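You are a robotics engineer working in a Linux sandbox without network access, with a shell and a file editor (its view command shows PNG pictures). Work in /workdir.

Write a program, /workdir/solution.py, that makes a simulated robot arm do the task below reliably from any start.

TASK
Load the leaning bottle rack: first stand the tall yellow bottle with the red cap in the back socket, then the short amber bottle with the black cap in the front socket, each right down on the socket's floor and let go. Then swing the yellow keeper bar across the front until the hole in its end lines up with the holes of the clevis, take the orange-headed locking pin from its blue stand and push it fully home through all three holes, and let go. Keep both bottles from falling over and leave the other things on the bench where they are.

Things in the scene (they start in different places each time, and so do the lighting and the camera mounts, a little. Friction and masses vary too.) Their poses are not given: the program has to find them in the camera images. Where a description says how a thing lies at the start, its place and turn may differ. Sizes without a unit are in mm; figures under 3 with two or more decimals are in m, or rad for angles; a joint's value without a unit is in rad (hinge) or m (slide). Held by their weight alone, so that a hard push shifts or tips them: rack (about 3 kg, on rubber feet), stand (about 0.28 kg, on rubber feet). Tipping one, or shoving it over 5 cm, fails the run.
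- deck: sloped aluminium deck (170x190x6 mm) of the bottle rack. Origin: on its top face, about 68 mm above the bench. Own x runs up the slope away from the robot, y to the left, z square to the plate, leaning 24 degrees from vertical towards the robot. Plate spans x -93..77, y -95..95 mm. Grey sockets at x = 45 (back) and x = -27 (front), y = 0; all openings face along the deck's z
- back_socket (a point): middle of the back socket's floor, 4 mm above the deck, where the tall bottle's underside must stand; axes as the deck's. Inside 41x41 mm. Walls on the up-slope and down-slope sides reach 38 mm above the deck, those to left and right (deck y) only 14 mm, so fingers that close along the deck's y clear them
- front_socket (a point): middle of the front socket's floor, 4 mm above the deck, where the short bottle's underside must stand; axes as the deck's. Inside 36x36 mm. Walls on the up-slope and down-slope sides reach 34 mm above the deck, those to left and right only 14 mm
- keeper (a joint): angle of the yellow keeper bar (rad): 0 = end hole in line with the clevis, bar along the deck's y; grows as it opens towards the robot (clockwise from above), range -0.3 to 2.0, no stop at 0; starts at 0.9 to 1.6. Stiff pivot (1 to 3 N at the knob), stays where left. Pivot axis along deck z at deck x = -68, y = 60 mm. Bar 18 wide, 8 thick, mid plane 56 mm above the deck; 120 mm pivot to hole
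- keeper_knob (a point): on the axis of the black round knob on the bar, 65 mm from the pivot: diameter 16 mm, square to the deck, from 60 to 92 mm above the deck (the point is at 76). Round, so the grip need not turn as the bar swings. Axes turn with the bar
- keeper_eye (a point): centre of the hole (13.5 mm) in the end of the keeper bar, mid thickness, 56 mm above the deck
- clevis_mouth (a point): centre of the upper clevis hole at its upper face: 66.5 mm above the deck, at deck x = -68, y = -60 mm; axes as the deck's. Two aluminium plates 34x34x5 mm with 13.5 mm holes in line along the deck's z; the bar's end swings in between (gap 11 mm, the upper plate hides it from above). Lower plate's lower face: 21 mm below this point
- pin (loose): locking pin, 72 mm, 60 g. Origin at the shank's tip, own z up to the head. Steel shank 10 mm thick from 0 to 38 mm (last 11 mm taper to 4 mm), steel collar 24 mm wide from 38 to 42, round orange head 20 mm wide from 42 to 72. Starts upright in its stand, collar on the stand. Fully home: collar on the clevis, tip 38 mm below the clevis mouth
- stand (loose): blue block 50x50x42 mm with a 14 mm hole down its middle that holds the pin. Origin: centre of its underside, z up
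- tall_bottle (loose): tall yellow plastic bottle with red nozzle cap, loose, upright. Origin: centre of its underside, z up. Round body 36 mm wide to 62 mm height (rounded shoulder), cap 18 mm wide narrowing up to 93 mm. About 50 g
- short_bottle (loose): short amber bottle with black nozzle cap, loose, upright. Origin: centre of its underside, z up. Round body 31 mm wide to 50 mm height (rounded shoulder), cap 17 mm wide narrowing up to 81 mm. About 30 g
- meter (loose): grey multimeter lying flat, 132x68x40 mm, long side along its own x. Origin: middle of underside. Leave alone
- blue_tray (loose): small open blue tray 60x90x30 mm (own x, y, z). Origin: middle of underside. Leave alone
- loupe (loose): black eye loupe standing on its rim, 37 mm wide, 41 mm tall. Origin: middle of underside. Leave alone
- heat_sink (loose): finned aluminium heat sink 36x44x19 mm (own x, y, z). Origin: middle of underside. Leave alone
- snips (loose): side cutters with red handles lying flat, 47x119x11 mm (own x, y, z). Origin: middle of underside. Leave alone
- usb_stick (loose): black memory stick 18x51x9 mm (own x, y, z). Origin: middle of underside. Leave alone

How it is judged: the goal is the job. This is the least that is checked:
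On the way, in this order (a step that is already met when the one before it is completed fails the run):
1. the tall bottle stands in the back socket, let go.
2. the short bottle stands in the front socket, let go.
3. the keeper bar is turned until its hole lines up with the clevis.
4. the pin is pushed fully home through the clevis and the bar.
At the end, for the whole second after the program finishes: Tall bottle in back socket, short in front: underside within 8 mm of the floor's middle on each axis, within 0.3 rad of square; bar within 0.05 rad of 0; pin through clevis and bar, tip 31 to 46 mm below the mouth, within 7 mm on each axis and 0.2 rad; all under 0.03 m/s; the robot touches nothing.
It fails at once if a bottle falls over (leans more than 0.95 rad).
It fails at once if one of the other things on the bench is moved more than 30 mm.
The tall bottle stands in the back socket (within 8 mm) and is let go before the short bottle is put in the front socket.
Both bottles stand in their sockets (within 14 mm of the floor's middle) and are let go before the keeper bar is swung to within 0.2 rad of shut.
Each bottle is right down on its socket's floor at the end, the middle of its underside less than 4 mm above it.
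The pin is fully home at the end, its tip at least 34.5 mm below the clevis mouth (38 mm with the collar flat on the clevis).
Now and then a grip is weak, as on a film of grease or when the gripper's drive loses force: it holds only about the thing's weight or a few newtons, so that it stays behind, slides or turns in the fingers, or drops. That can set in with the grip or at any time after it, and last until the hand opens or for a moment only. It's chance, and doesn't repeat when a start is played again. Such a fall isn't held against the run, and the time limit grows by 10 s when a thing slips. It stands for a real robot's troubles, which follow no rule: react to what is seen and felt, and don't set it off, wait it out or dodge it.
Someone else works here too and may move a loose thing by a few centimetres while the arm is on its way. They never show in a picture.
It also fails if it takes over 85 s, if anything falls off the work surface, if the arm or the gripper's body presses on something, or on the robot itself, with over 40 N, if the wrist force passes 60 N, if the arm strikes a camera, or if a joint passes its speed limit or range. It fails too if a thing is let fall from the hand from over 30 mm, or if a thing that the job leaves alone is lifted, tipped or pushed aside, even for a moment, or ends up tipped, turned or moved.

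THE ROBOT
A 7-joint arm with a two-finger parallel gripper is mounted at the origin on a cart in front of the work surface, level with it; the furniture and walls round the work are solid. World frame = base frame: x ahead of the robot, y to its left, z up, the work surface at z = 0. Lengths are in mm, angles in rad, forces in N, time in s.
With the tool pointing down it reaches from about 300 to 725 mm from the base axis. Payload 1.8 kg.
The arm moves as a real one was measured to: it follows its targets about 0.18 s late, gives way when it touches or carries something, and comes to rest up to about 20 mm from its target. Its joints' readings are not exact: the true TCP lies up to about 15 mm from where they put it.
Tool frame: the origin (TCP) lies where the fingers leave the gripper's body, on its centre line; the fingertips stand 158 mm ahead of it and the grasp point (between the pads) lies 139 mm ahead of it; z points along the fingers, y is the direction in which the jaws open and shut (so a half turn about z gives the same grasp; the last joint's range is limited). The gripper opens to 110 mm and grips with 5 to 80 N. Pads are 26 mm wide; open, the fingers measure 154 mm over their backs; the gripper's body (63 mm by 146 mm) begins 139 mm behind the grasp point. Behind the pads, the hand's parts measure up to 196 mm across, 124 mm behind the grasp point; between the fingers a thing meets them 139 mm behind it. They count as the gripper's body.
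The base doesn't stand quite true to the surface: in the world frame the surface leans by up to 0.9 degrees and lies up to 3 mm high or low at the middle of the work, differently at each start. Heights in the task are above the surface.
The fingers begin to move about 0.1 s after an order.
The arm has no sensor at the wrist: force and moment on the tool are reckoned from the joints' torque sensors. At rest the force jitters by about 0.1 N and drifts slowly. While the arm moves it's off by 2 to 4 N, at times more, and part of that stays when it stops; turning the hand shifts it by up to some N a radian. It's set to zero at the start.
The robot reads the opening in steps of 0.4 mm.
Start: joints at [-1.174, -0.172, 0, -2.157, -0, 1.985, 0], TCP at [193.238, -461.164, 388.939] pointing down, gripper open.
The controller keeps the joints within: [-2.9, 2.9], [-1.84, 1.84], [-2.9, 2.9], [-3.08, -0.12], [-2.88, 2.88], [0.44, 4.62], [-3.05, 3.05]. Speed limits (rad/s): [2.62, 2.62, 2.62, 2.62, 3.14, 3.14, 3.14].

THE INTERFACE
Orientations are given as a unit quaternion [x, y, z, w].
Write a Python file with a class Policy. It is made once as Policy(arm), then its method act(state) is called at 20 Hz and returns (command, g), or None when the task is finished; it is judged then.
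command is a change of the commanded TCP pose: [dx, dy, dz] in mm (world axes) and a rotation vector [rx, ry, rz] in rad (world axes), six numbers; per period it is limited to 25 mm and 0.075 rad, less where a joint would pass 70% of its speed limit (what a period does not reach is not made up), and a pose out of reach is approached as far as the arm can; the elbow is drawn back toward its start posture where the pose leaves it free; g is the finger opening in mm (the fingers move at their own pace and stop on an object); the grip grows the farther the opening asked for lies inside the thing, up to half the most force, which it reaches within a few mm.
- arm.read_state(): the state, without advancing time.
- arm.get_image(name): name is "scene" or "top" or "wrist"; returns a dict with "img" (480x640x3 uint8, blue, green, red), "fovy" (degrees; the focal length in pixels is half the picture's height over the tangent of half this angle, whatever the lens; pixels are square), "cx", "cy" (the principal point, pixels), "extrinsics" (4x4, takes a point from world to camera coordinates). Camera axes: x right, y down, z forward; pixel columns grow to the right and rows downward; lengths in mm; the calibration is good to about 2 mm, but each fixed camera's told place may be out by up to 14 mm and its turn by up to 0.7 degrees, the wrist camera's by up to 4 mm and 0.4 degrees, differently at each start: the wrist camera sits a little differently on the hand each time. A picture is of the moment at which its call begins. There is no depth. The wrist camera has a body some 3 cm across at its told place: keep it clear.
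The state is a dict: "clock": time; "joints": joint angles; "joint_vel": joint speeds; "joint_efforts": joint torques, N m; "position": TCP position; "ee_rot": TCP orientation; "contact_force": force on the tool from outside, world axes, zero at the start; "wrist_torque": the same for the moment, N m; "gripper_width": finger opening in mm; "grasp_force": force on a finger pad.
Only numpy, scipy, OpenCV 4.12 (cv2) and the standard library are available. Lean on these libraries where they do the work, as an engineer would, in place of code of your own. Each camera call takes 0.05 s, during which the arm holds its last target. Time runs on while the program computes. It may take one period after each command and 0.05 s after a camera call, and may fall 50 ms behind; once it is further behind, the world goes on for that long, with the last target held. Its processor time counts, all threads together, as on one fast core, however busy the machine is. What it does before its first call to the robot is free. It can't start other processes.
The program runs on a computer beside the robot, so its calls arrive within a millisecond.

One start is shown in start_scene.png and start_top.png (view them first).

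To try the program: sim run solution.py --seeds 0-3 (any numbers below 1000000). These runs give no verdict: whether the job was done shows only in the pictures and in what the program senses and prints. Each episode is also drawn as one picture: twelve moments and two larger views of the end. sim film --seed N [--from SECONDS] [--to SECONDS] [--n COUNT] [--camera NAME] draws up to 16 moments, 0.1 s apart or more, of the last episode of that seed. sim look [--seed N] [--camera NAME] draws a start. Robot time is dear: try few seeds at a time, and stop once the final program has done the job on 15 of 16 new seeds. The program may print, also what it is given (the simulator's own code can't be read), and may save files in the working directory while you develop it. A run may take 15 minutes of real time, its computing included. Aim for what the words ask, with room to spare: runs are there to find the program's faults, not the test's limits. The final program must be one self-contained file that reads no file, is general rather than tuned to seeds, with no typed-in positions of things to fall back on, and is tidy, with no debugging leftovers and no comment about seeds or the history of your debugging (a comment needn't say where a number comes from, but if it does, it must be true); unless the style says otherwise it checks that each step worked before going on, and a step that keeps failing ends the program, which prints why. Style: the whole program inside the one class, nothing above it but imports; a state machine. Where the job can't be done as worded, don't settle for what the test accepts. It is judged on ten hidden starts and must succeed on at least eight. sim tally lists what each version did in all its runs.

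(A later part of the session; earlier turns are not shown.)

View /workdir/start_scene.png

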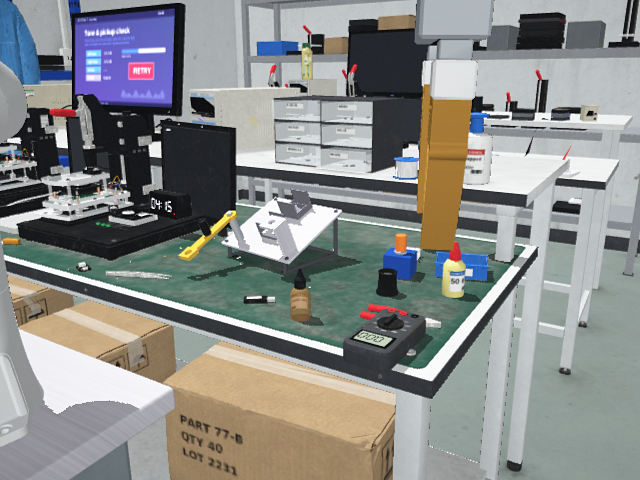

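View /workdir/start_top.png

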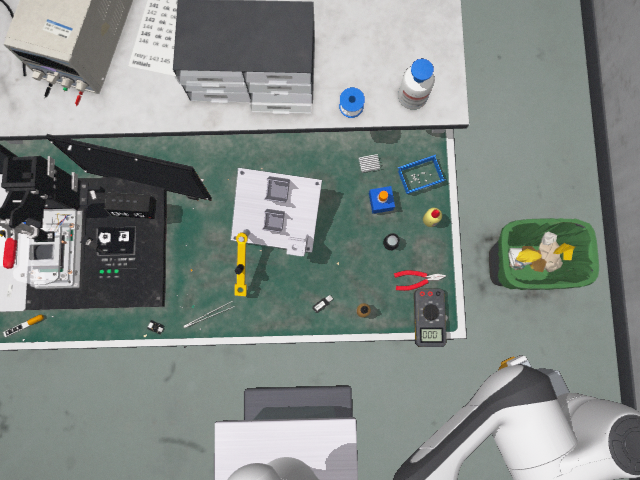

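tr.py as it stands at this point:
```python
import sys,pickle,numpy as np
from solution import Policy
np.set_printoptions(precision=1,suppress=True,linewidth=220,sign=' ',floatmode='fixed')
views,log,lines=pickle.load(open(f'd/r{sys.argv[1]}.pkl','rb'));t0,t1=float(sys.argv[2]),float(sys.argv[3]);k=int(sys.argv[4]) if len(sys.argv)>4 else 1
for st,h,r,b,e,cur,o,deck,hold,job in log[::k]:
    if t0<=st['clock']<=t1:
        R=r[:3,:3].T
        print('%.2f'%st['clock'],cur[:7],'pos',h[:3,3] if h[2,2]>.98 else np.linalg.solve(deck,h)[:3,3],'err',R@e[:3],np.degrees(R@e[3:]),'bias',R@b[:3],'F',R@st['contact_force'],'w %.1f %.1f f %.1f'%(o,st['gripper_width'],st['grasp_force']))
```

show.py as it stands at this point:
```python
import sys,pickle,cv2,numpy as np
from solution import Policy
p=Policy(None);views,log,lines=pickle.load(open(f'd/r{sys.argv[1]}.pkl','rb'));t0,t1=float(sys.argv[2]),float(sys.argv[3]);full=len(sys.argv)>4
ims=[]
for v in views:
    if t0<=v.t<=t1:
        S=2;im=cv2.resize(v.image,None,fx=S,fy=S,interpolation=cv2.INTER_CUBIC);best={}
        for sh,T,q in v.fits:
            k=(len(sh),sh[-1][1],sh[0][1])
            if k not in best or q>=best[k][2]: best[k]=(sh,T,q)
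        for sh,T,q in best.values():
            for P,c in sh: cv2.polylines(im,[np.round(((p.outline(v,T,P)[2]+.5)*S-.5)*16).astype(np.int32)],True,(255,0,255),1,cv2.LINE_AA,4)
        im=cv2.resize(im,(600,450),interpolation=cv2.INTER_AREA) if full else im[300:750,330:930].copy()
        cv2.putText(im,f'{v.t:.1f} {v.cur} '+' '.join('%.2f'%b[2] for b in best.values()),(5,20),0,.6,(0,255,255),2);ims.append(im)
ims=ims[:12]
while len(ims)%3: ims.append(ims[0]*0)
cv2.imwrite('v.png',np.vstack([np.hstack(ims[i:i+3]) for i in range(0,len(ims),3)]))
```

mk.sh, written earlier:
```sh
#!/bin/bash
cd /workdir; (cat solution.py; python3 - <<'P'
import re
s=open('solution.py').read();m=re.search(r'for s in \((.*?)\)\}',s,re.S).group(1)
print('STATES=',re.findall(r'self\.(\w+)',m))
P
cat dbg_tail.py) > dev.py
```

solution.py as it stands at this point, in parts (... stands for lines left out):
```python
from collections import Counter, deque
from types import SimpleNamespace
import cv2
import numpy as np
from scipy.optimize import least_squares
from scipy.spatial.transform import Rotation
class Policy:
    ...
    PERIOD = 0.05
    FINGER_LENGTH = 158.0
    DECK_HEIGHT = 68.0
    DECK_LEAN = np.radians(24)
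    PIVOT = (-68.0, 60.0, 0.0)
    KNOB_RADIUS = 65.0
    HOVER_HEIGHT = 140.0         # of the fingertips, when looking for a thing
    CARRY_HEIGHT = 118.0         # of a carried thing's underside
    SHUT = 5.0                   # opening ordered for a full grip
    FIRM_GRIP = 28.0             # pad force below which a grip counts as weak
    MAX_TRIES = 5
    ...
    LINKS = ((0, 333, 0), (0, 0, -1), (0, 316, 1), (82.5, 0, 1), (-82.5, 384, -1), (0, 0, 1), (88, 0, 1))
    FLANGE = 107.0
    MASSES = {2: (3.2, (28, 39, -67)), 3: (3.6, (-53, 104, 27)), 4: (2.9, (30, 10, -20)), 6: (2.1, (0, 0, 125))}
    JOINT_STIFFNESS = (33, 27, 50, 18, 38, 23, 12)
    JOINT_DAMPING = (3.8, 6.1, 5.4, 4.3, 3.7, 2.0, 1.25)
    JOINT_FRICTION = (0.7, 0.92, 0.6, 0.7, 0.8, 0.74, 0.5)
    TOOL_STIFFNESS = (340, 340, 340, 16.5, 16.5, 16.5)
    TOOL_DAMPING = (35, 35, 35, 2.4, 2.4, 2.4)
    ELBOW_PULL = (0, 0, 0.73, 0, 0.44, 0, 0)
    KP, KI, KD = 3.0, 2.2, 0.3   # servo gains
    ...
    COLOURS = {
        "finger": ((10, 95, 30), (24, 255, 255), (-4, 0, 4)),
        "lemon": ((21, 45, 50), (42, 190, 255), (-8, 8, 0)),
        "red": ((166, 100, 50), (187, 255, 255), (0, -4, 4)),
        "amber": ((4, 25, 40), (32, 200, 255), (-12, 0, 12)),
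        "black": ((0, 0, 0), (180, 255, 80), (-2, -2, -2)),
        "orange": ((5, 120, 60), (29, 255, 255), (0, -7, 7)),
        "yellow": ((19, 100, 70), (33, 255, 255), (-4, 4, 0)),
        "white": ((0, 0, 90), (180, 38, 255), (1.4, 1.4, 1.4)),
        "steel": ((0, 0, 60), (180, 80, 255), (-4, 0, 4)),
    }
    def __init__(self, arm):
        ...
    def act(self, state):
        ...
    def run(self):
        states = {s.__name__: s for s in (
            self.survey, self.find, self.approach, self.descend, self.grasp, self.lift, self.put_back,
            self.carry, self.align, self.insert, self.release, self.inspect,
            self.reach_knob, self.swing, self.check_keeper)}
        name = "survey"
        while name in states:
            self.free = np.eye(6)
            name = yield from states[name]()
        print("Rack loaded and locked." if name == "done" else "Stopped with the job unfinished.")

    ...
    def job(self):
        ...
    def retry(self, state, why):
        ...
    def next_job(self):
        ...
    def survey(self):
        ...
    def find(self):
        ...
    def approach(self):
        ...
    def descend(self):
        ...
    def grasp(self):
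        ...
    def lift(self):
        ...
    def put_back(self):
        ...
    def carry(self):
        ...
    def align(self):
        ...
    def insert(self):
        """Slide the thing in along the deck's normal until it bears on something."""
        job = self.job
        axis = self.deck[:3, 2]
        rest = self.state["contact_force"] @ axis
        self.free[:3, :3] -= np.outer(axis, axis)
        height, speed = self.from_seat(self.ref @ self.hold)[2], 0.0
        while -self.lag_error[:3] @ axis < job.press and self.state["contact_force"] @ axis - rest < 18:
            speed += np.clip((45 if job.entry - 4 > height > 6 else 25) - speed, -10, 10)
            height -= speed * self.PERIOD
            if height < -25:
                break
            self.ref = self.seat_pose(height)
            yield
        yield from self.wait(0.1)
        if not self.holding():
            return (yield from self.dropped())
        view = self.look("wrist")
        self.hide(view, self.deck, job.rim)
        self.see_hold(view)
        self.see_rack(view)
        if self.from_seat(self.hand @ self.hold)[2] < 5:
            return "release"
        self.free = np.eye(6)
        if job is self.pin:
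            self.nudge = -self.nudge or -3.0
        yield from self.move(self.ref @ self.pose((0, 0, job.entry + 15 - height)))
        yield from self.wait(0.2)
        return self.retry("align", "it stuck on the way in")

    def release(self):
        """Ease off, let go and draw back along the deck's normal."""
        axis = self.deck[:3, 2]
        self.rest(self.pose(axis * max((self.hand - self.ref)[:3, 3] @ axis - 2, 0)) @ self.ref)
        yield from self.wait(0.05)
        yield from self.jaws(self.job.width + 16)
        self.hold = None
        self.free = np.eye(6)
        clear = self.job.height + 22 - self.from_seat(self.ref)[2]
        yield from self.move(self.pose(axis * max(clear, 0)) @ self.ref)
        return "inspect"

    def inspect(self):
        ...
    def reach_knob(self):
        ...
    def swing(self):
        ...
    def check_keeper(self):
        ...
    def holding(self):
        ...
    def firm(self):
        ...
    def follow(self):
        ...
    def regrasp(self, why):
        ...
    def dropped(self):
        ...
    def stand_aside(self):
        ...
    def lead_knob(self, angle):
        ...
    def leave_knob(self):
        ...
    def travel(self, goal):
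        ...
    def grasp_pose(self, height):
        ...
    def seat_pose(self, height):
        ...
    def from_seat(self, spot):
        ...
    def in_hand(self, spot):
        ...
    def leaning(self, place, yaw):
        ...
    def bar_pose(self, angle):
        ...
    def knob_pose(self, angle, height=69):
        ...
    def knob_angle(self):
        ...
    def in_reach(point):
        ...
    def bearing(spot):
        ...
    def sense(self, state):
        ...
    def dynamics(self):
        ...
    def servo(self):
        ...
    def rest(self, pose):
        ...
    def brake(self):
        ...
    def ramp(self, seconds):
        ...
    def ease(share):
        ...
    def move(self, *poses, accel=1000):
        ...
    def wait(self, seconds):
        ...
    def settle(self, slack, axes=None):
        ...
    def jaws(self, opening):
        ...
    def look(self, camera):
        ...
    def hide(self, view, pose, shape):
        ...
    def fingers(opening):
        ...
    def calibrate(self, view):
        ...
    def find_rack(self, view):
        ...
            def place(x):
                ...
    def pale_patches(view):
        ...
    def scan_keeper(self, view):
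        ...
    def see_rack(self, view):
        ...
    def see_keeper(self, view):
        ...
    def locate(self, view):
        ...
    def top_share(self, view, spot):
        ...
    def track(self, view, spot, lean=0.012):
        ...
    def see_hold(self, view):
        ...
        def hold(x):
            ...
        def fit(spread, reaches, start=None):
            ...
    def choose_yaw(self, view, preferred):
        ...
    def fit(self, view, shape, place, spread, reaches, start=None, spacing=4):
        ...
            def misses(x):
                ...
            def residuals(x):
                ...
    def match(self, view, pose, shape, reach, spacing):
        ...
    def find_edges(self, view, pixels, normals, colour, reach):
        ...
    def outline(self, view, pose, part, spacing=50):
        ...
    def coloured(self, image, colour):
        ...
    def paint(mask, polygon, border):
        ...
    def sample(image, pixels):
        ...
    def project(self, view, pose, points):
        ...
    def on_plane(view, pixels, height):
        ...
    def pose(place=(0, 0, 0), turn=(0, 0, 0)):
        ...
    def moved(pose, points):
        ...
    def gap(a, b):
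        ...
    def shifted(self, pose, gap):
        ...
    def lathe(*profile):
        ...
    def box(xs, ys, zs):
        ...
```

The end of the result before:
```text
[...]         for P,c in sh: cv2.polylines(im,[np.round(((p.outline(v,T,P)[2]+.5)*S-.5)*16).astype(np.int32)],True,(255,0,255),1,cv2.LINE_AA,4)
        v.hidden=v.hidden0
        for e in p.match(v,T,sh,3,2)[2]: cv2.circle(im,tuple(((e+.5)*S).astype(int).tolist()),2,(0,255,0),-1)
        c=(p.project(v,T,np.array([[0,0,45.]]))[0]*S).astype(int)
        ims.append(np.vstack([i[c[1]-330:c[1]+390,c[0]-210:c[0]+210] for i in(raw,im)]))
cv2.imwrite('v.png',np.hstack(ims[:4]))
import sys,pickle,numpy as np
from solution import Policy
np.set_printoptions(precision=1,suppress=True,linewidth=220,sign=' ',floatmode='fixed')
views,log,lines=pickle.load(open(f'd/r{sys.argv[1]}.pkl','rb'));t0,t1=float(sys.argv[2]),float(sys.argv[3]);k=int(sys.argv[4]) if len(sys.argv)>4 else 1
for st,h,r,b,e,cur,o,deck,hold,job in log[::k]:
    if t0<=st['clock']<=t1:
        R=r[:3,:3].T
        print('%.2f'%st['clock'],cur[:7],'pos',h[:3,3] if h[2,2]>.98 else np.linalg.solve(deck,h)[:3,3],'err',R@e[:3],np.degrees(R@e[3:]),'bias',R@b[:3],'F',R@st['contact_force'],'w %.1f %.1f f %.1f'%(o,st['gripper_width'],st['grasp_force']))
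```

```bash
cd /workdir && sed -n 315,632p solution.py
```

```bash
cd /workdir && python3 tr.py 4711 41.3 43.6; python3 show.py 4711 40 47
```

View /workdir/v.png

```text
        return "inspect"

    def inspect(self):
        """See that the thing, now let go, is down in its place."""
        yield from self.wait(0.15)
        view = self.look("wrist")
        self.see_rack(view)
        self.hide(view, self.deck, self.job.rim)
        spot = self.track(view, self.deck @ self.pose(self.job.seat), lean=0.06)
        if spot is None or np.abs(self.from_seat(spot)).max() > 8 or self.from_seat(spot)[2] > 5:
            return self.retry("find", "not seen in its place")
        self.loaded.append(self.job)
        return self.next_job()

    def reach_knob(self):
        """Take hold of the keeper's knob with the jaws across the bar."""
        self.opening = 40.0
        yield from self.move(self.knob_pose(self.keeper.angle, 112))
        yield from self.wait(0.2)
        view = self.look("wrist")
        if not (self.see_rack(view) and self.see_keeper(view)):
            return self.retry("reach_knob", "the bar is not clear in the wrist picture")
        self.opening = 30.0
        yield from self.move(self.knob_pose(self.keeper.angle))
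        yield from self.settle(1.5)
        self.free = np.zeros((6, 6))
        yield from self.jaws(14)
        if self.state["grasp_force"] < 0.5:
            yield from self.leave_knob()
            return self.retry("reach_knob", "the fingers missed the knob")
        return "swing"

    def swing(self):
        """Lead the knob round its arc to nearly shut, look again, and creep the last bit."""
        start = self.keeper.angle
        side = np.sign(start)
        angle = side * min(abs(start), 0.04)
        for share in self.ramp(0.3 + 1.5 * abs(start - angle)):
            self.lead_knob(start + (angle - start) * share)
            yield
        yield from self.wait(0.15)
        self.keeper.angle, before = angle, self.knob_angle()
        self.see_rack(self.look("wrist"))
        angle += self.knob_angle() - before
        while side * self.knob_angle() > 0.012 and side * angle > -0.2:
            angle -= side * 0.1 * self.PERIOD
            self.lead_knob(angle)
            yield
        self.keeper.angle = 0.0
        yield from self.leave_knob()
        return "check_keeper"

    def check_keeper(self):
        """Look at the bar, now let go, from above."""
        self.opening = 50.0
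        yield from self.wait(0.3)
        view = self.look("wrist")
        if not (self.see_rack(view) and self.see_keeper(view)):
            return self.retry("check_keeper", "the bar is not clear in the wrist picture")
        if abs(self.keeper.angle) > 0.022:
            return self.retry("reach_knob", "its hole is not in line")
        return self.next_job()

    # ------------------------------------------------------------------ steps shared by states

    def holding(self):
        return self.state["gripper_width"] > self.SHUT + 4

    def firm(self):
        return self.holding() and self.state["grasp_force"] > self.FIRM_GRIP

    def follow(self):
        """Look at the thing to be picked again; false if it is no longer where it was."""
        spot = self.track(self.look("wrist"), self.pose(self.spot[:3, 3]))
        if spot is None or np.linalg.norm((spot - self.spot)[:2, 3]) > 8:
            return False
        self.spot = spot
        return True

    def regrasp(self, why):
        """With the fingers open round the thing, name the state from which to grip it afresh."""
        self.hold = None
        return self.retry("grasp" if self.follow() else "approach", why)

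    def dropped(self):
        """Open the hand, let the thing come to rest, and look for it: first in its place, if that is near."""
        near_home = np.linalg.norm(self.from_seat(self.hand)[:2]) < 25
        self.opening = self.job.width + 16
        self.hold = None
        yield from self.brake()
        yield from self.wait(0.5)
        return self.retry("release" if near_home else "find", "it left the fingers")

    def stand_aside(self):
        """Swing the arm out of the top camera's view of the bench."""
        yield from self.travel(self.pose((330, 100, 260)))
        yield from self.wait(0.2)

    def lead_knob(self, angle):
        """Follow the bar's arc, steering only along it so as not to load the pivot."""
        self.ref = self.knob_pose(angle)
        self.free[:3, :3] = np.outer(self.ref[:3, 1], self.ref[:3, 1])

    def leave_knob(self):
        """Open the fingers and draw back clear of the knob."""
        self.rest(self.ref)
        yield from self.jaws(28)
        self.free = np.eye(6)
        yield from self.move(self.pose(self.deck[:3, 2] * 42) @ self.ref)

    def travel(self, goal):
        """Take the empty hand to a pose: back along the fingers first, and high over the rack."""
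        by_rack = np.linalg.norm((self.ref - self.deck)[:2, 3]) < 190
        height = self.deck[2, 3] + 135 if by_rack else self.HOVER_HEIGHT
        poses = [self.ref @ self.pose((0, 0, max(height - self.ref[2, 3], 0)))]
        if by_rack:
            poses.append(self.shifted(poses[0], self.gap(poses[0], goal) * (0.55, 0.55, 0, 0.55, 0.55, 0.55)))
        yield from self.move(*poses, goal)

    def grasp_pose(self, height):
        return self.pose((self.spot @ (0, 0, self.job.middle, 1))[:3] + (0, 0, height - self.job.middle),
                         (0, 0, self.yaw))

    def seat_pose(self, height):
        """Hand pose that puts the carried thing, square to the deck, this far over its seat."""
        return self.deck @ self.pose(np.add(self.job.seat, (self.nudge, 0, height))) @ np.linalg.inv(self.hold)

    def from_seat(self, spot):
        return np.linalg.solve(self.deck, spot[:, 3])[:3] - self.job.seat

    def in_hand(self, spot):
        """Pose in the hand of a round thing, without its turn about its own axis."""
        local = np.linalg.solve(self.hand, spot)
        return self.pose(local[:3, 3] * (1, 0, 1), (0, np.arctan2(local[0, 2], local[2, 2]), 0))

    def leaning(self, place, yaw):
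        """Pose of the deck when the rack stands level."""
        return self.pose(place, (0, 0, yaw)) @ self.pose(turn=(0, -self.DECK_LEAN, 0))

    def bar_pose(self, angle):
        return self.pose(self.PIVOT, (0, 0, -angle))

    def knob_pose(self, angle, height=69):
        return self.deck @ self.bar_pose(angle) @ self.pose((0, -self.KNOB_RADIUS, height), (0, 0, np.pi / 2))

    def knob_angle(self):
        """The bar's angle, from where the fingers hold its knob."""
        x, y, _ = np.linalg.solve(self.deck, self.hand @ (0, 0, 10, 1))[:3] - self.PIVOT
        return np.arctan2(-x, -y)

    @staticmethod
    def in_reach(point):
        return 300 < np.hypot(point[0], point[1]) < 760

    @staticmethod
    def bearing(spot):
        return np.arctan2(spot[1, 3], spot[0, 3])

    # ------------------------------------------------------------------ motion

    def sense(self, state):
        self.state = state
        turn = Rotation.from_quat(state["ee_rot"]).as_rotvec()
        self.hand = self.pose(state["position"], turn) @ self.tcp_to_hand

    def dynamics(self):
        """The hand's Jacobian, and the arm's stiffness, damping and inertia at the present joints."""
        frame, frames = np.eye(4), []
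        for (offset, rise, twist), angle in zip(self.LINKS, self.state["joints"]):
            frame = frame @ self.pose((offset, 0, 0), (twist * np.pi / 2, 0, 0))
            frame = frame @ self.pose((0, 0, rise), (0, 0, angle))
            frames.append(frame)
        axes, origins = np.array(frames)[:, :3, 2], np.array(frames)[:, :3, 3]
        flange = np.c_[np.cross(axes, origins[-1] + self.FLANGE * axes[-1] - origins) / 1000, axes].T
        inertia = 0.1 * np.eye(7)
        for link, (mass, centre) in self.MASSES.items():
            levers = np.cross(axes, self.moved(frames[link], np.array(centre)) - origins) / 1000
            levers[link + 1:] = 0
            inertia += mass * levers @ levers.T
        return (np.c_[np.cross(axes, self.hand[:3, 3] - origins), axes].T,
                np.diag(self.JOINT_STIFFNESS) + flange.T * self.TOOL_STIFFNESS @ flange,
                np.diag(self.JOINT_DAMPING) + flange.T * self.TOOL_DAMPING @ flange, inertia)

    def servo(self):
        """Command the reference pose, led by what the arm's springs need to make it follow."""
        periods = round((self.state["clock"] - self.clock) / self.PERIOD)
        self.clock = self.state["clock"]
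        self.trail.extend([self.trail[-1]] * max(periods - 1, 0) + [self.ref])
        strides = np.array([self.gap(self.trail[i - 1], self.trail[i]) for i in range(-4, 0)]) / self.PERIOD
        self.lag_error = self.gap(self.hand, self.trail[-4])
        error = self.free @ self.lag_error

        jacobian, stiffness, damping, inertia = self.dynamics()
        inverse = np.linalg.pinv(jacobian)
        elbow = (np.eye(7) - inverse @ jacobian) @ (self.ELBOW_PULL * self.state["joints"])
        drag = self.free @ (strides[:2].mean(0) - jacobian @ self.state["joint_vel"])
        speeds = inverse @ (strides[2:].mean(0) + self.KP * error) - elbow
        torques = (damping @ (speeds + self.KD * inverse @ drag)
                   + inertia @ inverse @ (strides[3] - strides[2]) / self.PERIOD
                   + 0.9 * np.tanh(speeds / 0.005) * self.JOINT_FRICTION)
        pace = np.linalg.norm(strides[1] * (1, 1, 1, 200, 200, 200))
        self.bias += self.KI * self.PERIOD / (1 + (pace / 70) ** 2) * error
        self.bias = np.clip(self.bias, (-30,) * 3 + (-0.08,) * 3, (30,) * 3 + (0.08,) * 3)
        goal = self.shifted(self.trail[-2], jacobian @ np.linalg.solve(stiffness, torques) + self.bias)

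        # Stay inside the controller's limits, so that the commanded pose remains known.
        sent = self.sent @ self.tcp_to_hand
        step = self.gap(sent, goal @ self.tcp_to_hand)
        step /= max(1, np.linalg.norm(step[:3]) / 24, np.linalg.norm(step[3:]) / 0.072,
                    np.abs(inverse @ self.gap(self.sent, goal)).max() / 0.085)
        self.sent = self.shifted(sent, step) @ self.tcp_to_hand
        return step

    def rest(self, pose):
        """Put the reference at a pose at once and let the arm lie still on its friction."""
        self.ref = pose
        self.trail = deque([pose] * 5, maxlen=5)
        self.free = np.zeros((6, 6))

    def brake(self):
        """Bring a motion that has been broken off smoothly to a stop."""
        stride = self.gap(self.trail[-2], self.trail[-1])
        for share in (0.8, 0.6, 0.4, 0.2, 0, 0, 0):
            self.ref = self.shifted(self.trail[-1], stride * share)
            yield

    def ramp(self, seconds):
        return self.ease(np.linspace(0, 1, int(np.ceil(seconds / self.PERIOD)) + 1)[1:])

    @staticmethod
    def ease(share):
        share = np.clip(share, 0, 1)
        return share ** 3 * (10 - 15 * share + 6 * share ** 2)

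    def move(self, *poses, accel=1000):
        """Lead the reference through the poses in straight legs, rounding the corners."""
        start, legs, end = self.ref, [], 0.0
        for a, b in zip((start,) + poses, poses):
            leg = self.gap(a, b)
            length, turn = np.linalg.norm(leg[:3]), np.linalg.norm(leg[3:])
            span = max(np.sqrt(5.8 * (length + 100 * turn) / accel), (length + 60 * turn) / 220, turn / 0.75, 0.15)
            begin = end - 0.4 * min(span, legs[-1][2]) if legs else 0.0
            legs.append((leg, begin, span))
            end = begin + span
        for time in np.arange(self.PERIOD, end + self.PERIOD, self.PERIOD):
            self.ref = start
            for leg, begin, span in legs:
                self.ref = self.shifted(self.ref, leg * self.ease((time - begin) / span))
            yield

    def wait(self, seconds):
        for _ in range(round(seconds / self.PERIOD)):
            yield

    def settle(self, slack, axes=None):
        """Wait until the hand is on its reference along the axes (by default, across the fingers)."""
        axes = self.ref[:3, :2] if axes is None else axes
        yield from self.wait(0.1)
        for _ in range(30):
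            error = self.gap(self.hand, self.ref)[:3]
            if np.linalg.norm(error @ axes) < slack and np.linalg.norm(error) < slack + 3:
                return
            yield

    def jaws(self, opening):
        """Order an opening and wait until the fingers are there or have stopped."""
        self.opening = opening
        yield from self.wait(0.15)
        for _ in range(15):
            before = self.state["gripper_width"]
            yield
            if abs(self.state["gripper_width"] - before) < 0.5:
                return

    # ------------------------------------------------------------------ seeing the things

    def look(self, camera):
        """Take a picture; in the wrist's, the fingers are masked out."""
        self.sense(self.arm.read_state())
        shot = self.arm.get_image(camera)
        view = SimpleNamespace(
            image=shot["img"], focal=240 / np.tan(np.radians(shot["fovy"]) / 2),
            centre=np.array([shot["cx"], shot["cy"]]), extrinsics=np.array(shot["extrinsics"]),
            wrist=camera == "wrist", hidden=np.zeros((480, 640), np.uint8))
        if view.wrist:
            view.extrinsics = self.mount @ view.extrinsics
            view.hidden[400:] = 1
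            self.hide(view, self.hand, self.fingers(self.state["gripper_width"]))
        return view

    def hide(self, view, pose, shape):
        """Leave the part of the picture that a shape covers out of later fits."""
        for part, _ in shape:
            self.paint(view.hidden, self.outline(view, pose, part)[2], 5)

    @staticmethod
    def fingers(opening):
        profile = ((-0.3, 0), (2.1, 0), (7.1, 8), (15.1, 23), (21.7, 38), (27.3, 53), (31.2, 66),
                   (37, 90), (37, 138), (-0.3, 138))
        return [(np.array([(x, side * (opening / 2 + y), z) for x in (-12.6, 12.6) for y, z in profile]), "finger")
                for side in (-1, 1)]

    def calibrate(self, view):
        """Correct the wrist camera's pose so that the open fingers appear where they are."""
        view.hidden[:] = 0
        view.hidden[440:] = view.hidden[325:, :110] = view.hidden[325:, 490:] = 1
        to_camera = view.extrinsics @ self.hand
        x, quality = self.fit(view, self.fingers(self.opening),
                              lambda x: np.linalg.solve(view.extrinsics, self.pose(x[:3], x[3:]) @ to_camera),
                              (2.5, 2.5, 2.5, 0.003, 0.003, 0.003), (14, 7, 3, 2))
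        if quality > 0.6:
            self.mount = self.pose(x[:3], x[3:]) @ self.mount
        return quality > 0.6

    def find_rack(self, view):
        """Take the deck to be the pale patch within reach that fits its outline, then find the bar on it."""
        best = 0.5
        for patch in self.pale_patches(view):
```

```text
41.30 align pos [-66.2 -60.3 128.6] err [ 0.7  0.2  1.4] [ 0.0 -0.2  0.1] bias [ 3.0 -0.6  3.0] F [-3.4 -2.6 -1.2] w 5.0 14.7 f 40.0
41.35 align pos [-66.5 -60.0 128.1] err [ 1.1 -0.0  1.8] [ 0.0 -0.2  0.1] bias [ 3.1 -0.6  3.2] F [-4.0 -2.4 -1.0] w 5.0 14.7 f 40.0
41.40 insert pos [-66.4 -60.0 128.3] err [ 1.0 -0.0  1.7] [ 0.0 -0.2  0.1] bias [ 3.2 -0.6  3.2] F [-3.8 -2.8 -0.3] w 5.0 14.7 f 40.0
41.45 insert pos [-66.0 -60.0 128.8] err [ 0.5 -0.0  1.3] [ 0.0 -0.1  0.1] bias [ 3.2 -0.6  3.2] F [-3.9 -2.8  0.6] w 5.0 14.7 f 40.0
41.50 insert pos [-65.5 -60.0 129.3] err [-0.0 -0.0  0.8] [ 0.0 -0.1  0.1] bias [ 3.2 -0.6  3.2] F [-3.7 -3.1  0.4] w 5.0 14.7 f 40.0
41.55 insert pos [-65.4 -60.0 129.2] err [-0.2 -0.0  0.4] [ 0.0 -0.0  0.1] bias [ 3.2 -0.6  3.2] F [-3.8 -3.2 -0.1] w 5.0 14.7 f 40.0
41.60 insert pos [-65.5 -60.0 128.6] err [-0.2 -0.1  0.1] [ 0.0 -0.0  0.1] bias [ 3.1 -0.7  3.2] F [-4.0 -3.1 -0.7] w 5.0 14.7 f 40.0
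41.65 insert pos [-65.7 -59.9 127.5] err [-0.0 -0.1 -0.1] [-0.0 -0.0  0.1] bias [ 3.1 -0.7  3.2] F [-4.8 -3.2 -0.9] w 5.0 14.7 f 40.0
41.70 insert pos [-66.0 -59.8 126.3] err [ 0.3 -0.2 -0.2] [-0.0 -0.1  0.1] bias [ 3.2 -0.7  3.2] F [-4.8 -3.8 -0.2] w 5.0 14.7 f 40.0
41.75 insert pos [-66.2 -59.8 125.0] err [ 0.5 -0.3 -0.2] [-0.1 -0.1  0.1] bias [ 3.2 -0.7  3.2] F [-3.7 -3.8  1.0] w 5.0 14.7 f 40.0
41.80 insert pos [-66.5 -59.8 123.6] err [ 0.8 -0.3 -0.1] [-0.1 -0.1  0.1] bias [ 3.3 -0.7  3.2] F [-4.2 -4.6  0.1] w 5.0 14.7 f 40.0
41.85 insert pos [-66.7 -60.1 122.3] err [ 1.0  0.1 -0.1] [-0.1 -0.1  0.1] bias [ 3.4 -0.7  3.2] F [-4.7 -3.6  0.3] w 5.0 14.7 f 40.0
41.90 insert pos [-66.7 -60.6 121.0] err [ 1.0  0.5  0.0] [-0.0 -0.1  0.1] bias [ 3.5 -0.7  3.2] F [-5.2 -3.2 -0.0] w 5.0 14.7 f 40.0
41.95 insert pos [-66.5 -60.9 119.7] err [ 0.9  0.8  0.1] [-0.0 -0.0  0.1] bias [ 3.6 -0.6  3.2] F [-4.8 -2.6  0.5] w 5.0 14.7 f 40.0
42.00 insert pos [-66.3 -60.9 118.4] err [ 0.6  0.9  0.2] [-0.0 -0.0  0.1] bias [ 3.6 -0.5  3.2] F [-4.2 -3.1  1.0] w 5.0 14.7 f 40.0
42.05 insert pos [-66.0 -60.9 116.8] err [ 0.3  0.9  0.0] [ 0.0 -0.0  0.1] bias [ 3.6 -0.5  3.2] F [-4.8 -2.8  0.1] w 5.0 14.7 f 40.0
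42.10 insert pos [-65.7 -60.7 114.9] err [-0.0  0.7 -0.2] [ 0.0  0.0  0.1] bias [ 3.6 -0.4  3.2] F [-5.1 -3.8  0.8] w 5.0 14.7 f 40.0
42.15 insert pos [-65.7 -60.4 112.6] err [-0.1  0.4 -0.2] [ 0.1  0.0  0.0] bias [ 3.6 -0.4  3.2] F [-6.4 -4.0  0.6] w 5.0 14.7 f 40.0
42.20 insert pos [-65.8 -60.1 110.3] err [ 0.1  0.0 -0.2] [ 0.1 -0.0  0.0] bias [ 3.6 -0.4  3.2] F [-5.4 -3.4  0.6] w 5.0 14.7 f 40.0
42.25 insert pos [-66.1 -59.9 108.0] err [ 0.3 -0.1 -0.2] [ 0.0 -0.0  0.0] bias [ 3.7 -0.4  3.2] F [-4.8 -3.3 -0.6] w 5.0 14.7 f 40.0
42.30 insert pos [-66.3 -60.1 105.7] err [ 0.5  0.0 -0.2] [ 0.0 -0.0  0.0] bias [ 3.7 -0.4  3.1] F [-5.6 -4.8  0.0] w 5.0 14.7 f 40.0
42.35 insert pos [-66.3 -60.3 103.4] err [ 0.6  0.2 -0.1] [ 0.0 -0.0  0.0] bias [ 3.8 -0.4  3.1] F [-5.9 -4.5  0.8] w 5.0 14.7 f 40.0
42.40 insert pos [-66.3 -60.3 101.2] err [ 0.5  0.3 -0.1] [ 0.0 -0.0  0.0] bias [ 3.8 -0.3  3.1] F [-5.7 -4.4  0.8] w 5.0 14.7 f 40.0
42.45 insert pos [-66.1 -60.2  98.9] err [ 0.4  0.2 -0.1] [ 0.0 -0.0  0.0] bias [ 3.8 -0.3  3.1] F [-6.5 -4.3  0.9] w 5.0 14.7 f 40.0
42.50 insert pos [-63.6 -60.0  98.0] err [-2.3 -0.0 -1.1] [ 0.0  0.4  0.0] bias [ 3.7 -0.3  3.2] F [-6.0 -4.6  9.7] w 5.0 14.7 f 40.0
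42.55 insert pos [-61.2 -59.9  97.9] err [-5.0 -0.2 -2.7] [ 0.0  0.7 -0.0] bias [ 3.3 -0.3  3.2] F [-7.9 -3.9 15.3] w 5.0 15.1 f 40.0
42.60 insert pos [-61.0 -59.9  97.7] err [-5.6 -0.1 -4.7] [ 0.1  0.7 -0.0] bias [ 3.0 -0.4  3.3] F [-10.4  -4.2  21.1] w 5.0 15.1 f 40.1
42.65 insert pos [-61.0 -59.9  97.7] err [-5.9 -0.2 -6.9] [ 0.1  0.8 -0.0] bias [ 2.6 -0.4  3.3] F [-10.2  -4.7  21.7] w 5.0 15.1 f 40.0
42.70 insert pos [-60.7 -59.9  98.7] err [-6.3 -0.2 -8.8] [ 0.1  0.8 -0.1] bias [ 1.9 -0.4  2.4] F [-10.2  -4.3  18.1] w 5.0 15.1 f 40.0
42.80 insert pos [-61.7 -59.9  98.9] err [-5.3 -0.2 -9.1] [ 0.1  0.7 -0.1] bias [ 1.3 -0.4  1.4] F [-5.3 -4.2  7.1] w 5.0 15.1 f 40.0
42.85 insert pos [-61.8 -60.0  98.9] err [-5.3 -0.1 -8.8] [ 0.1  0.7 -0.0] bias [ 0.7 -0.4  0.4] F [-5.4 -3.0  6.1] w 5.0 14.7 f 40.0
42.90 insert pos [-61.8 -60.0  98.8] err [-5.2 -0.1 -8.7] [ 0.1  0.7 -0.0] bias [ 0.3 -0.4 -0.3] F [-5.4 -3.9  9.1] w 5.0 15.1 f 40.0
42.95 insert pos [-61.8 -59.9  99.1] err [-5.3 -0.2 -7.0] [ 0.1  0.7 -0.1] bias [ 0.1 -0.4 -0.6] F [-4.9 -4.2  2.4] w 5.0 14.7 f 40.0
43.00 insert pos [-64.1 -60.1  99.8] err [-3.2 -0.0 -3.6] [ 0.1  0.4 -0.1] bias [-0.0 -0.4 -0.7] F [-5.7 -3.8 -2.4] w 5.0 14.7 f 40.0
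43.05 insert pos [-67.7 -60.3 101.8] err [ 0.1  0.2  0.5] [ 0.1 -0.1 -0.1] bias [-0.0 -0.4 -0.7] F [-5.2 -3.5 -2.4] w 5.0 14.7 f 40.0
43.10 insert pos [-70.0 -60.7 106.5] err [ 1.6  0.6  3.6] [ 0.1 -0.4 -0.0] bias [ 0.0 -0.4 -0.6] F [-5.1 -4.0 -3.4] w 5.0 14.7 f 40.0
43.15 insert pos [-70.3 -60.9 113.7] err [ 0.7  0.9  5.2] [ 0.1 -0.3 -0.0] bias [ 0.0 -0.4 -0.5] F [-6.1 -4.1 -2.0] w 5.0 14.7 f 40.0
43.20 insert pos [-70.0 -60.9 121.7] err [-0.9  0.9  5.2] [ 0.1 -0.2 -0.0] bias [-0.0 -0.4 -0.4] F [-4.5 -3.1 -1.7] w 5.0 14.7 f 40.0
43.25 insert pos [-70.0 -60.7 129.3] err [-2.1  0.8  4.0] [ 0.1 -0.1 -0.0] bias [-0.1 -0.4 -0.2] F [-2.9 -3.9 -0.3] w 5.0 14.7 f 40.0
43.30 insert pos [-70.5 -60.3 135.1] err [-2.6  0.4  2.0] [ 0.0 -0.1 -0.0] bias [-0.3 -0.3 -0.0] F [-4.2 -3.7 -0.1] w 5.0 14.7 f 40.0
43.35 insert pos [-71.2 -59.9 138.5] err [-2.5  0.1  0.0] [ 0.0  0.1 -0.1] bias [-0.6 -0.3  0.0] F [-5.3 -3.3  0.3] w 5.0 14.7 f 40.0
43.40 insert pos [-72.1 -59.7 139.8] err [-1.8 -0.1 -1.2] [ 0.0  0.1 -0.2] bias [-0.8 -0.3 -0.1] F [-4.9 -2.8 -0.5] w 5.0 14.7 f 40.0
43.45 insert pos [-73.5 -59.7 139.7] err [-0.4 -0.1 -1.3] [ 0.0  0.1 -0.2] bias [-0.9 -0.3 -0.3] F [-5.7 -1.9 -0.7] w 5.0 14.7 f 40.0
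43.50 align pos [-75.4 -60.2 138.4] err [ 1.2  0.1 -0.8] [ 0.1 -0.1 -0.2] bias [-0.7 -0.3 -0.4] F [-4.9 -3.3 -0.3] w 5.0 14.7 f 40.0
43.60 align pos [-77.2 -60.2 136.4] err [ 3.4  0.1  0.9] [ 0.0 -0.3 -0.2] bias [-0.4 -0.3 -0.3] F [-5.6 -2.6  2.2] w 5.0 14.7 f 40.0
```

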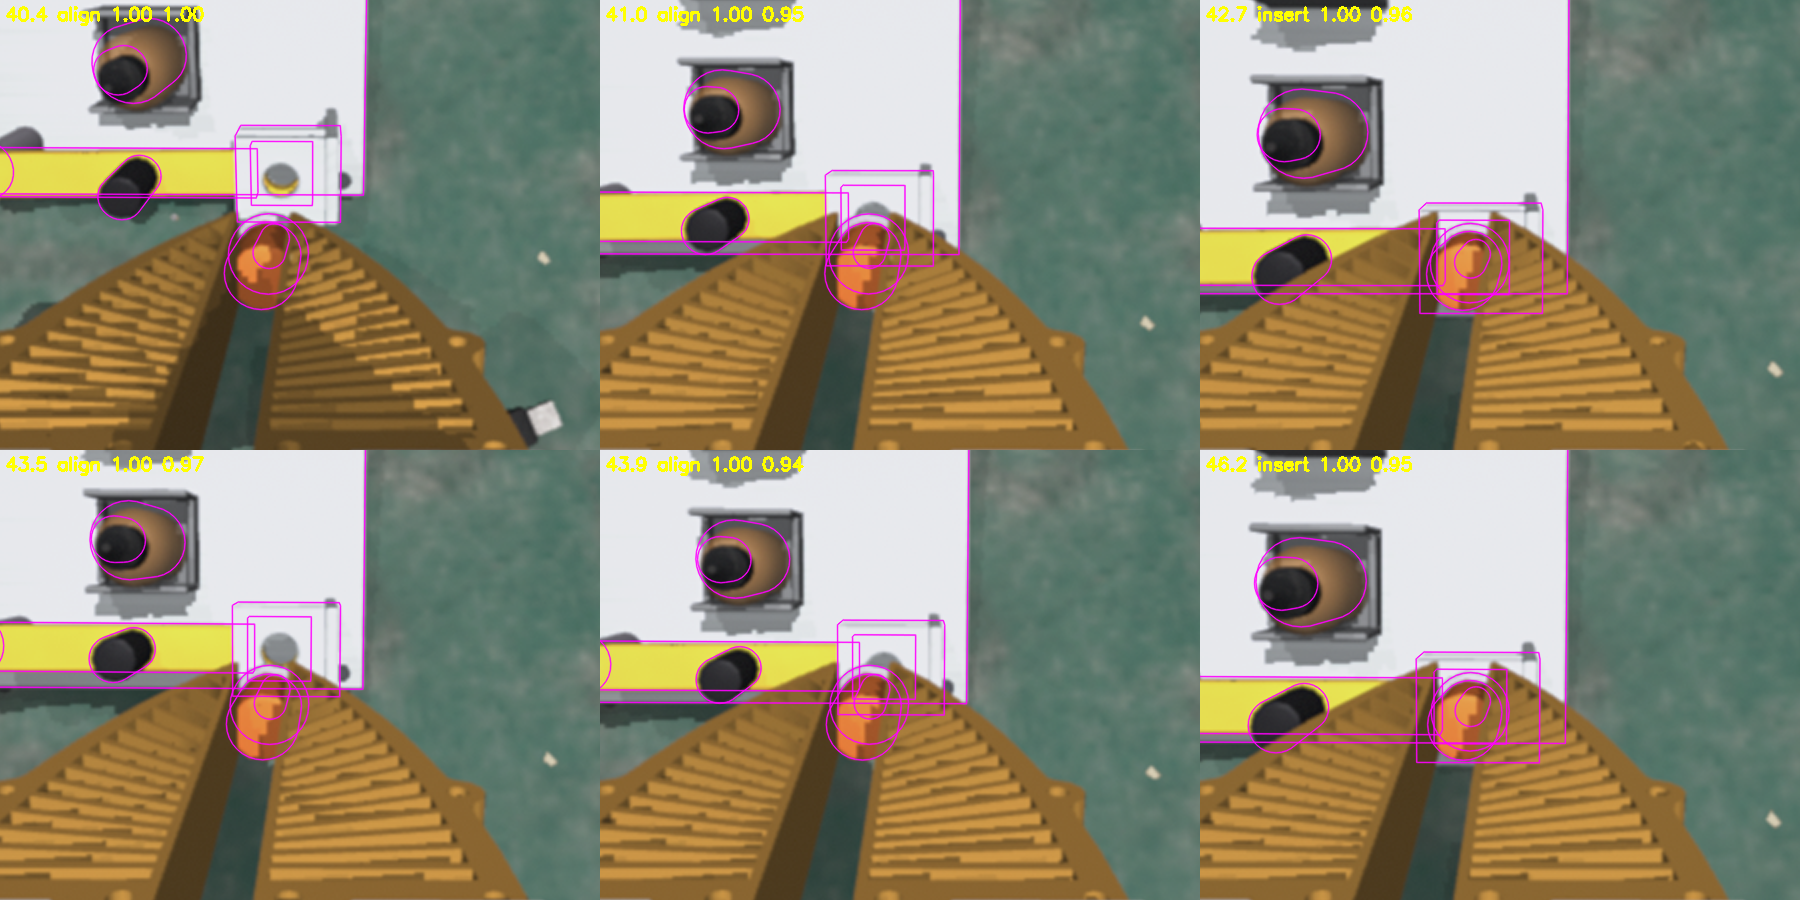

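```bash
cd /workdir && python3 - <<'P'
s=open('solution.py').read()
old=s[s.index("        if self.from_seat(self.hand @ self.hold)[2] < 5:\n"):s.index("        self.hold = None\n        self.free = np.eye(6)\n        clear =")]
new='''        proud = self.from_seat(self.hand @ self.hold)[2]
        if proud < 5:
            return "release"
        if job is self.pin:
            if proud < 20:  # too deep to fall out; seen end-on, a slide in the fingers is hard to measure
                return self.retry("retake", "its depth is in doubt")
            self.nudge = -self.nudge or -3.0
        self.free = np.eye(6)
        yield from self.move(self.pose(axis * (job.entry + 15 - height)) @ self.ref)
        yield from self.wait(0.2)
        return self.retry("align", "it stuck on the way in")

    def retake(self):
        """Let the thing settle in its opening and grip it afresh, square to the deck, to press it home."""
        yield from self.let_go()
        self.hold, self.nudge = self.pose((0, 0, -self.job.grip)), 0.0
        yield from self.move(self.seat_pose(0))
        yield from self.settle(1.2)
        self.rest(self.ref)
        yield from self.jaws(self.SHUT)
        return "insert"

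    def release(self):
        """Let go and draw back along the deck's normal."""
        yield from self.let_go()
'''
s=s.replace(old,new)
s=s.replace('''        self.hold = None
        self.free = np.eye(6)
        clear = self.job.height + 22 - self.from_seat(self.ref)[2]
        yield from self.move(self.pose(axis * max(clear, 0)) @ self.ref)
''','''        clear = self.job.height + 22 - self.from_seat(self.ref)[2]
        yield from self.move(self.pose(self.deck[:3, 2] * max(clear, 0)) @ self.ref)
''')
s=s.replace('''    def dropped(self):''','''    def let_go(self):
        """Ease off the push on the rack and open the fingers."""
        axis = self.deck[:3, 2]
        self.rest(self.pose(axis * max((self.hand - self.ref)[:3, 3] @ axis - 2, 0)) @ self.ref)
        yield from self.wait(0.05)
        yield from self.jaws(self.job.width + 16)
        self.hold = None
        self.free = np.eye(6)

    def dropped(self):''')
s=s.replace("self.insert, self.release, self.inspect,","self.insert, self.retake, self.release, self.inspect,")
open('solution.py','w').write(s)
P
sed -n 272,330p solution.py; ./mk.sh; (cat dev.py; echo "INJ=[('pin','carry',24,2,1.2)]"; cat inj_tail.py) > inj.py; sim run inj.py --seeds 5,19 2>&1 | tail -40; for t in 4711 6372; do sed -n '/pin carry/,$p' d/r$t.txt; done
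```

```text
            yield from self.settle(slack)
        return "insert"

    def insert(self):
        """Slide the thing in along the deck's normal until it bears on something."""
        job = self.job
        axis = self.deck[:3, 2]
        rest = self.state["contact_force"] @ axis
        self.free[:3, :3] -= np.outer(axis, axis)
        height, speed = self.from_seat(self.ref @ self.hold)[2], 0.0
        while -self.lag_error[:3] @ axis < job.press and self.state["contact_force"] @ axis - rest < 18:
            speed += np.clip((45 if job.entry - 4 > height > 6 else 25) - speed, -10, 10)
            height -= speed * self.PERIOD
            if height < -25:
                break
            self.ref = self.seat_pose(height)
            yield
        yield from self.wait(0.1)
        if not self.holding():
            return (yield from self.dropped())
        view = self.look("wrist")
        self.hide(view, self.deck, job.rim)
        self.see_hold(view)
        self.see_rack(view)
        proud = self.from_seat(self.hand @ self.hold)[2]
        if proud < 5:
            return "release"
        if job is self.pin:
            if proud < 20:  # too deep to fall out; seen end-on, a slide in the fingers is hard to measure
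                return self.retry("retake", "its depth is in doubt")
            self.nudge = -self.nudge or -3.0
        self.free = np.eye(6)
        yield from self.move(self.pose(axis * (job.entry + 15 - height)) @ self.ref)
        yield from self.wait(0.2)
        return self.retry("align", "it stuck on the way in")

    def retake(self):
        """Let the thing settle in its opening and grip it afresh, square to the deck, to press it home."""
        yield from self.let_go()
        self.hold, self.nudge = self.pose((0, 0, -self.job.grip)), 0.0
        yield from self.move(self.seat_pose(0))
        yield from self.settle(1.2)
        self.rest(self.ref)
        yield from self.jaws(self.SHUT)
        return "insert"

    def release(self):
        """Let go and draw back along the deck's normal."""
        yield from self.let_go()
        clear = self.job.height + 22 - self.from_seat(self.ref)[2]
        yield from self.move(self.pose(self.deck[:3, 2] * max(clear, 0)) @ self.ref)
        return "inspect"

    def inspect(self):
        """See that the thing, now let go, is down in its place."""
        yield from self.wait(0.15)
        view = self.look("wrist")
        self.see_rack(view)
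        self.hide(view, self.deck, self.job.rim)
seed 5: ran (48.18 s, 0.07 s of it while the program computed)
  peaks (forces smoothed over 0.04 s; joint_speed as a share of its limit): {'wrist_N': 19.88, 'joint_speed': 0.49}
  printed:
    tag 4711
       ~ 40.40 carry force 1.0 width 19.7
       ~ 40.50 carry force 40.0 width 14.7
    43.3 s, pin: its depth is in doubt; trying again.
    Rack loaded and locked.
seed 19: ran (49.0 s)
  peaks (forces smoothed over 0.04 s; joint_speed as a share of its limit): {'wrist_N': 16.41, 'joint_speed': 0.52}
  printed:
    tag 6372
       ~ 40.95 carry force 0.5 width 19.7
       ~ 41.05 carry force 40.0 width 15.5
    44.2 s, pin: its depth is in doubt; trying again.
    Rack loaded and locked.
seed 5 drawn, picture: /workdir/pics/film_83_5.png
seed 19 drawn, picture: /workdir/pics/film_83_19.png
2 run
39.10 > pin carry
40.95 > pin align
40.95   hold True [-11.3   0.1 -55.5] pitch9.2 q1.00 2 w14.7 f40.0
40.95   rack True [635.9  38.8  70.4] q1.00 [-12.2   0.1  65.2]
41.55   hold True [-11.3   0.  -55.5] pitch9.2 q1.00 2 w14.7 f40.0
41.55   rack True [636.3  41.7  71. ] q0.95 [-2.6 -2.2 53.6]
42.05 > pin insert
43.35   hold True [-18.4  -0.1 -57.2] pitch14.0 q1.00 2 w15.1 f40.0
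43.35   rack True [635.9  42.6  70.8] q0.96 [-0.8 -0.4 10.7]
43.35 RETRY its depth is in doubt
43.35 > pin retake
44.85 > pin insert
45.60   hold True [ -3.7   0.1 -44.8] pitch2.4 q1.00 2 w17.0 f40.0
45.60   rack True [635.1  40.6  70.2] q0.98 [-0.7  0.8  4. ]
45.60 > pin release
46.60 > pin inspect
46.75   rack True [635.7  39.8  70.6] q1.00 
46.75   track (array([554.8, -13.6,  65. ]), array([ -3. ,  -2.3, -98.5]), array([-3.2, -0.3, -1.8])) q0.59
39.65 > pin carry
41.55 > pin align
41.55   hold True [-10.1   0.2 -56.4] pitch7.2 q0.89 2 w15.5 f40.0
41.55   rack True [675.4 -16.4  71.4] q1.00 [-11.4   1.6  63.9]
42.15   hold True [-10.1   0.2 -56.4] pitch7.2 q1.00 2 w15.5 f40.0
42.15   rack True [676.  -14.6  72. ] q0.95 [-2.1 -0.4 52.9]
42.65 > pin insert
44.30   hold True [-15.    0.  -57.2] pitch10.7 q1.00 2 w15.5 f40.0
44.30   rack True [675.6 -14.   71.5] q0.93 [-0.1 -0.8  8.5]
44.30 RETRY its depth is in doubt
44.30 > pin retake
45.70 > pin insert
46.50   hold True [ -2.5   0.3 -44.4] pitch1.9 q1.00 2 w17.0 f40.0
46.50   rack True [675.2 -14.6  71. ] q1.00 [-0.7  0.1  3.5]
46.50 > pin release
47.50 > pin inspect
47.65   rack True [675.2 -15.4  71. ] q1.00 
47.65   track (array([599.2, -75.1,  66.8]), array([ -3.9,  -2. , -96.4]), array([-2.7,  0.3, -0.2])) q0.65
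```

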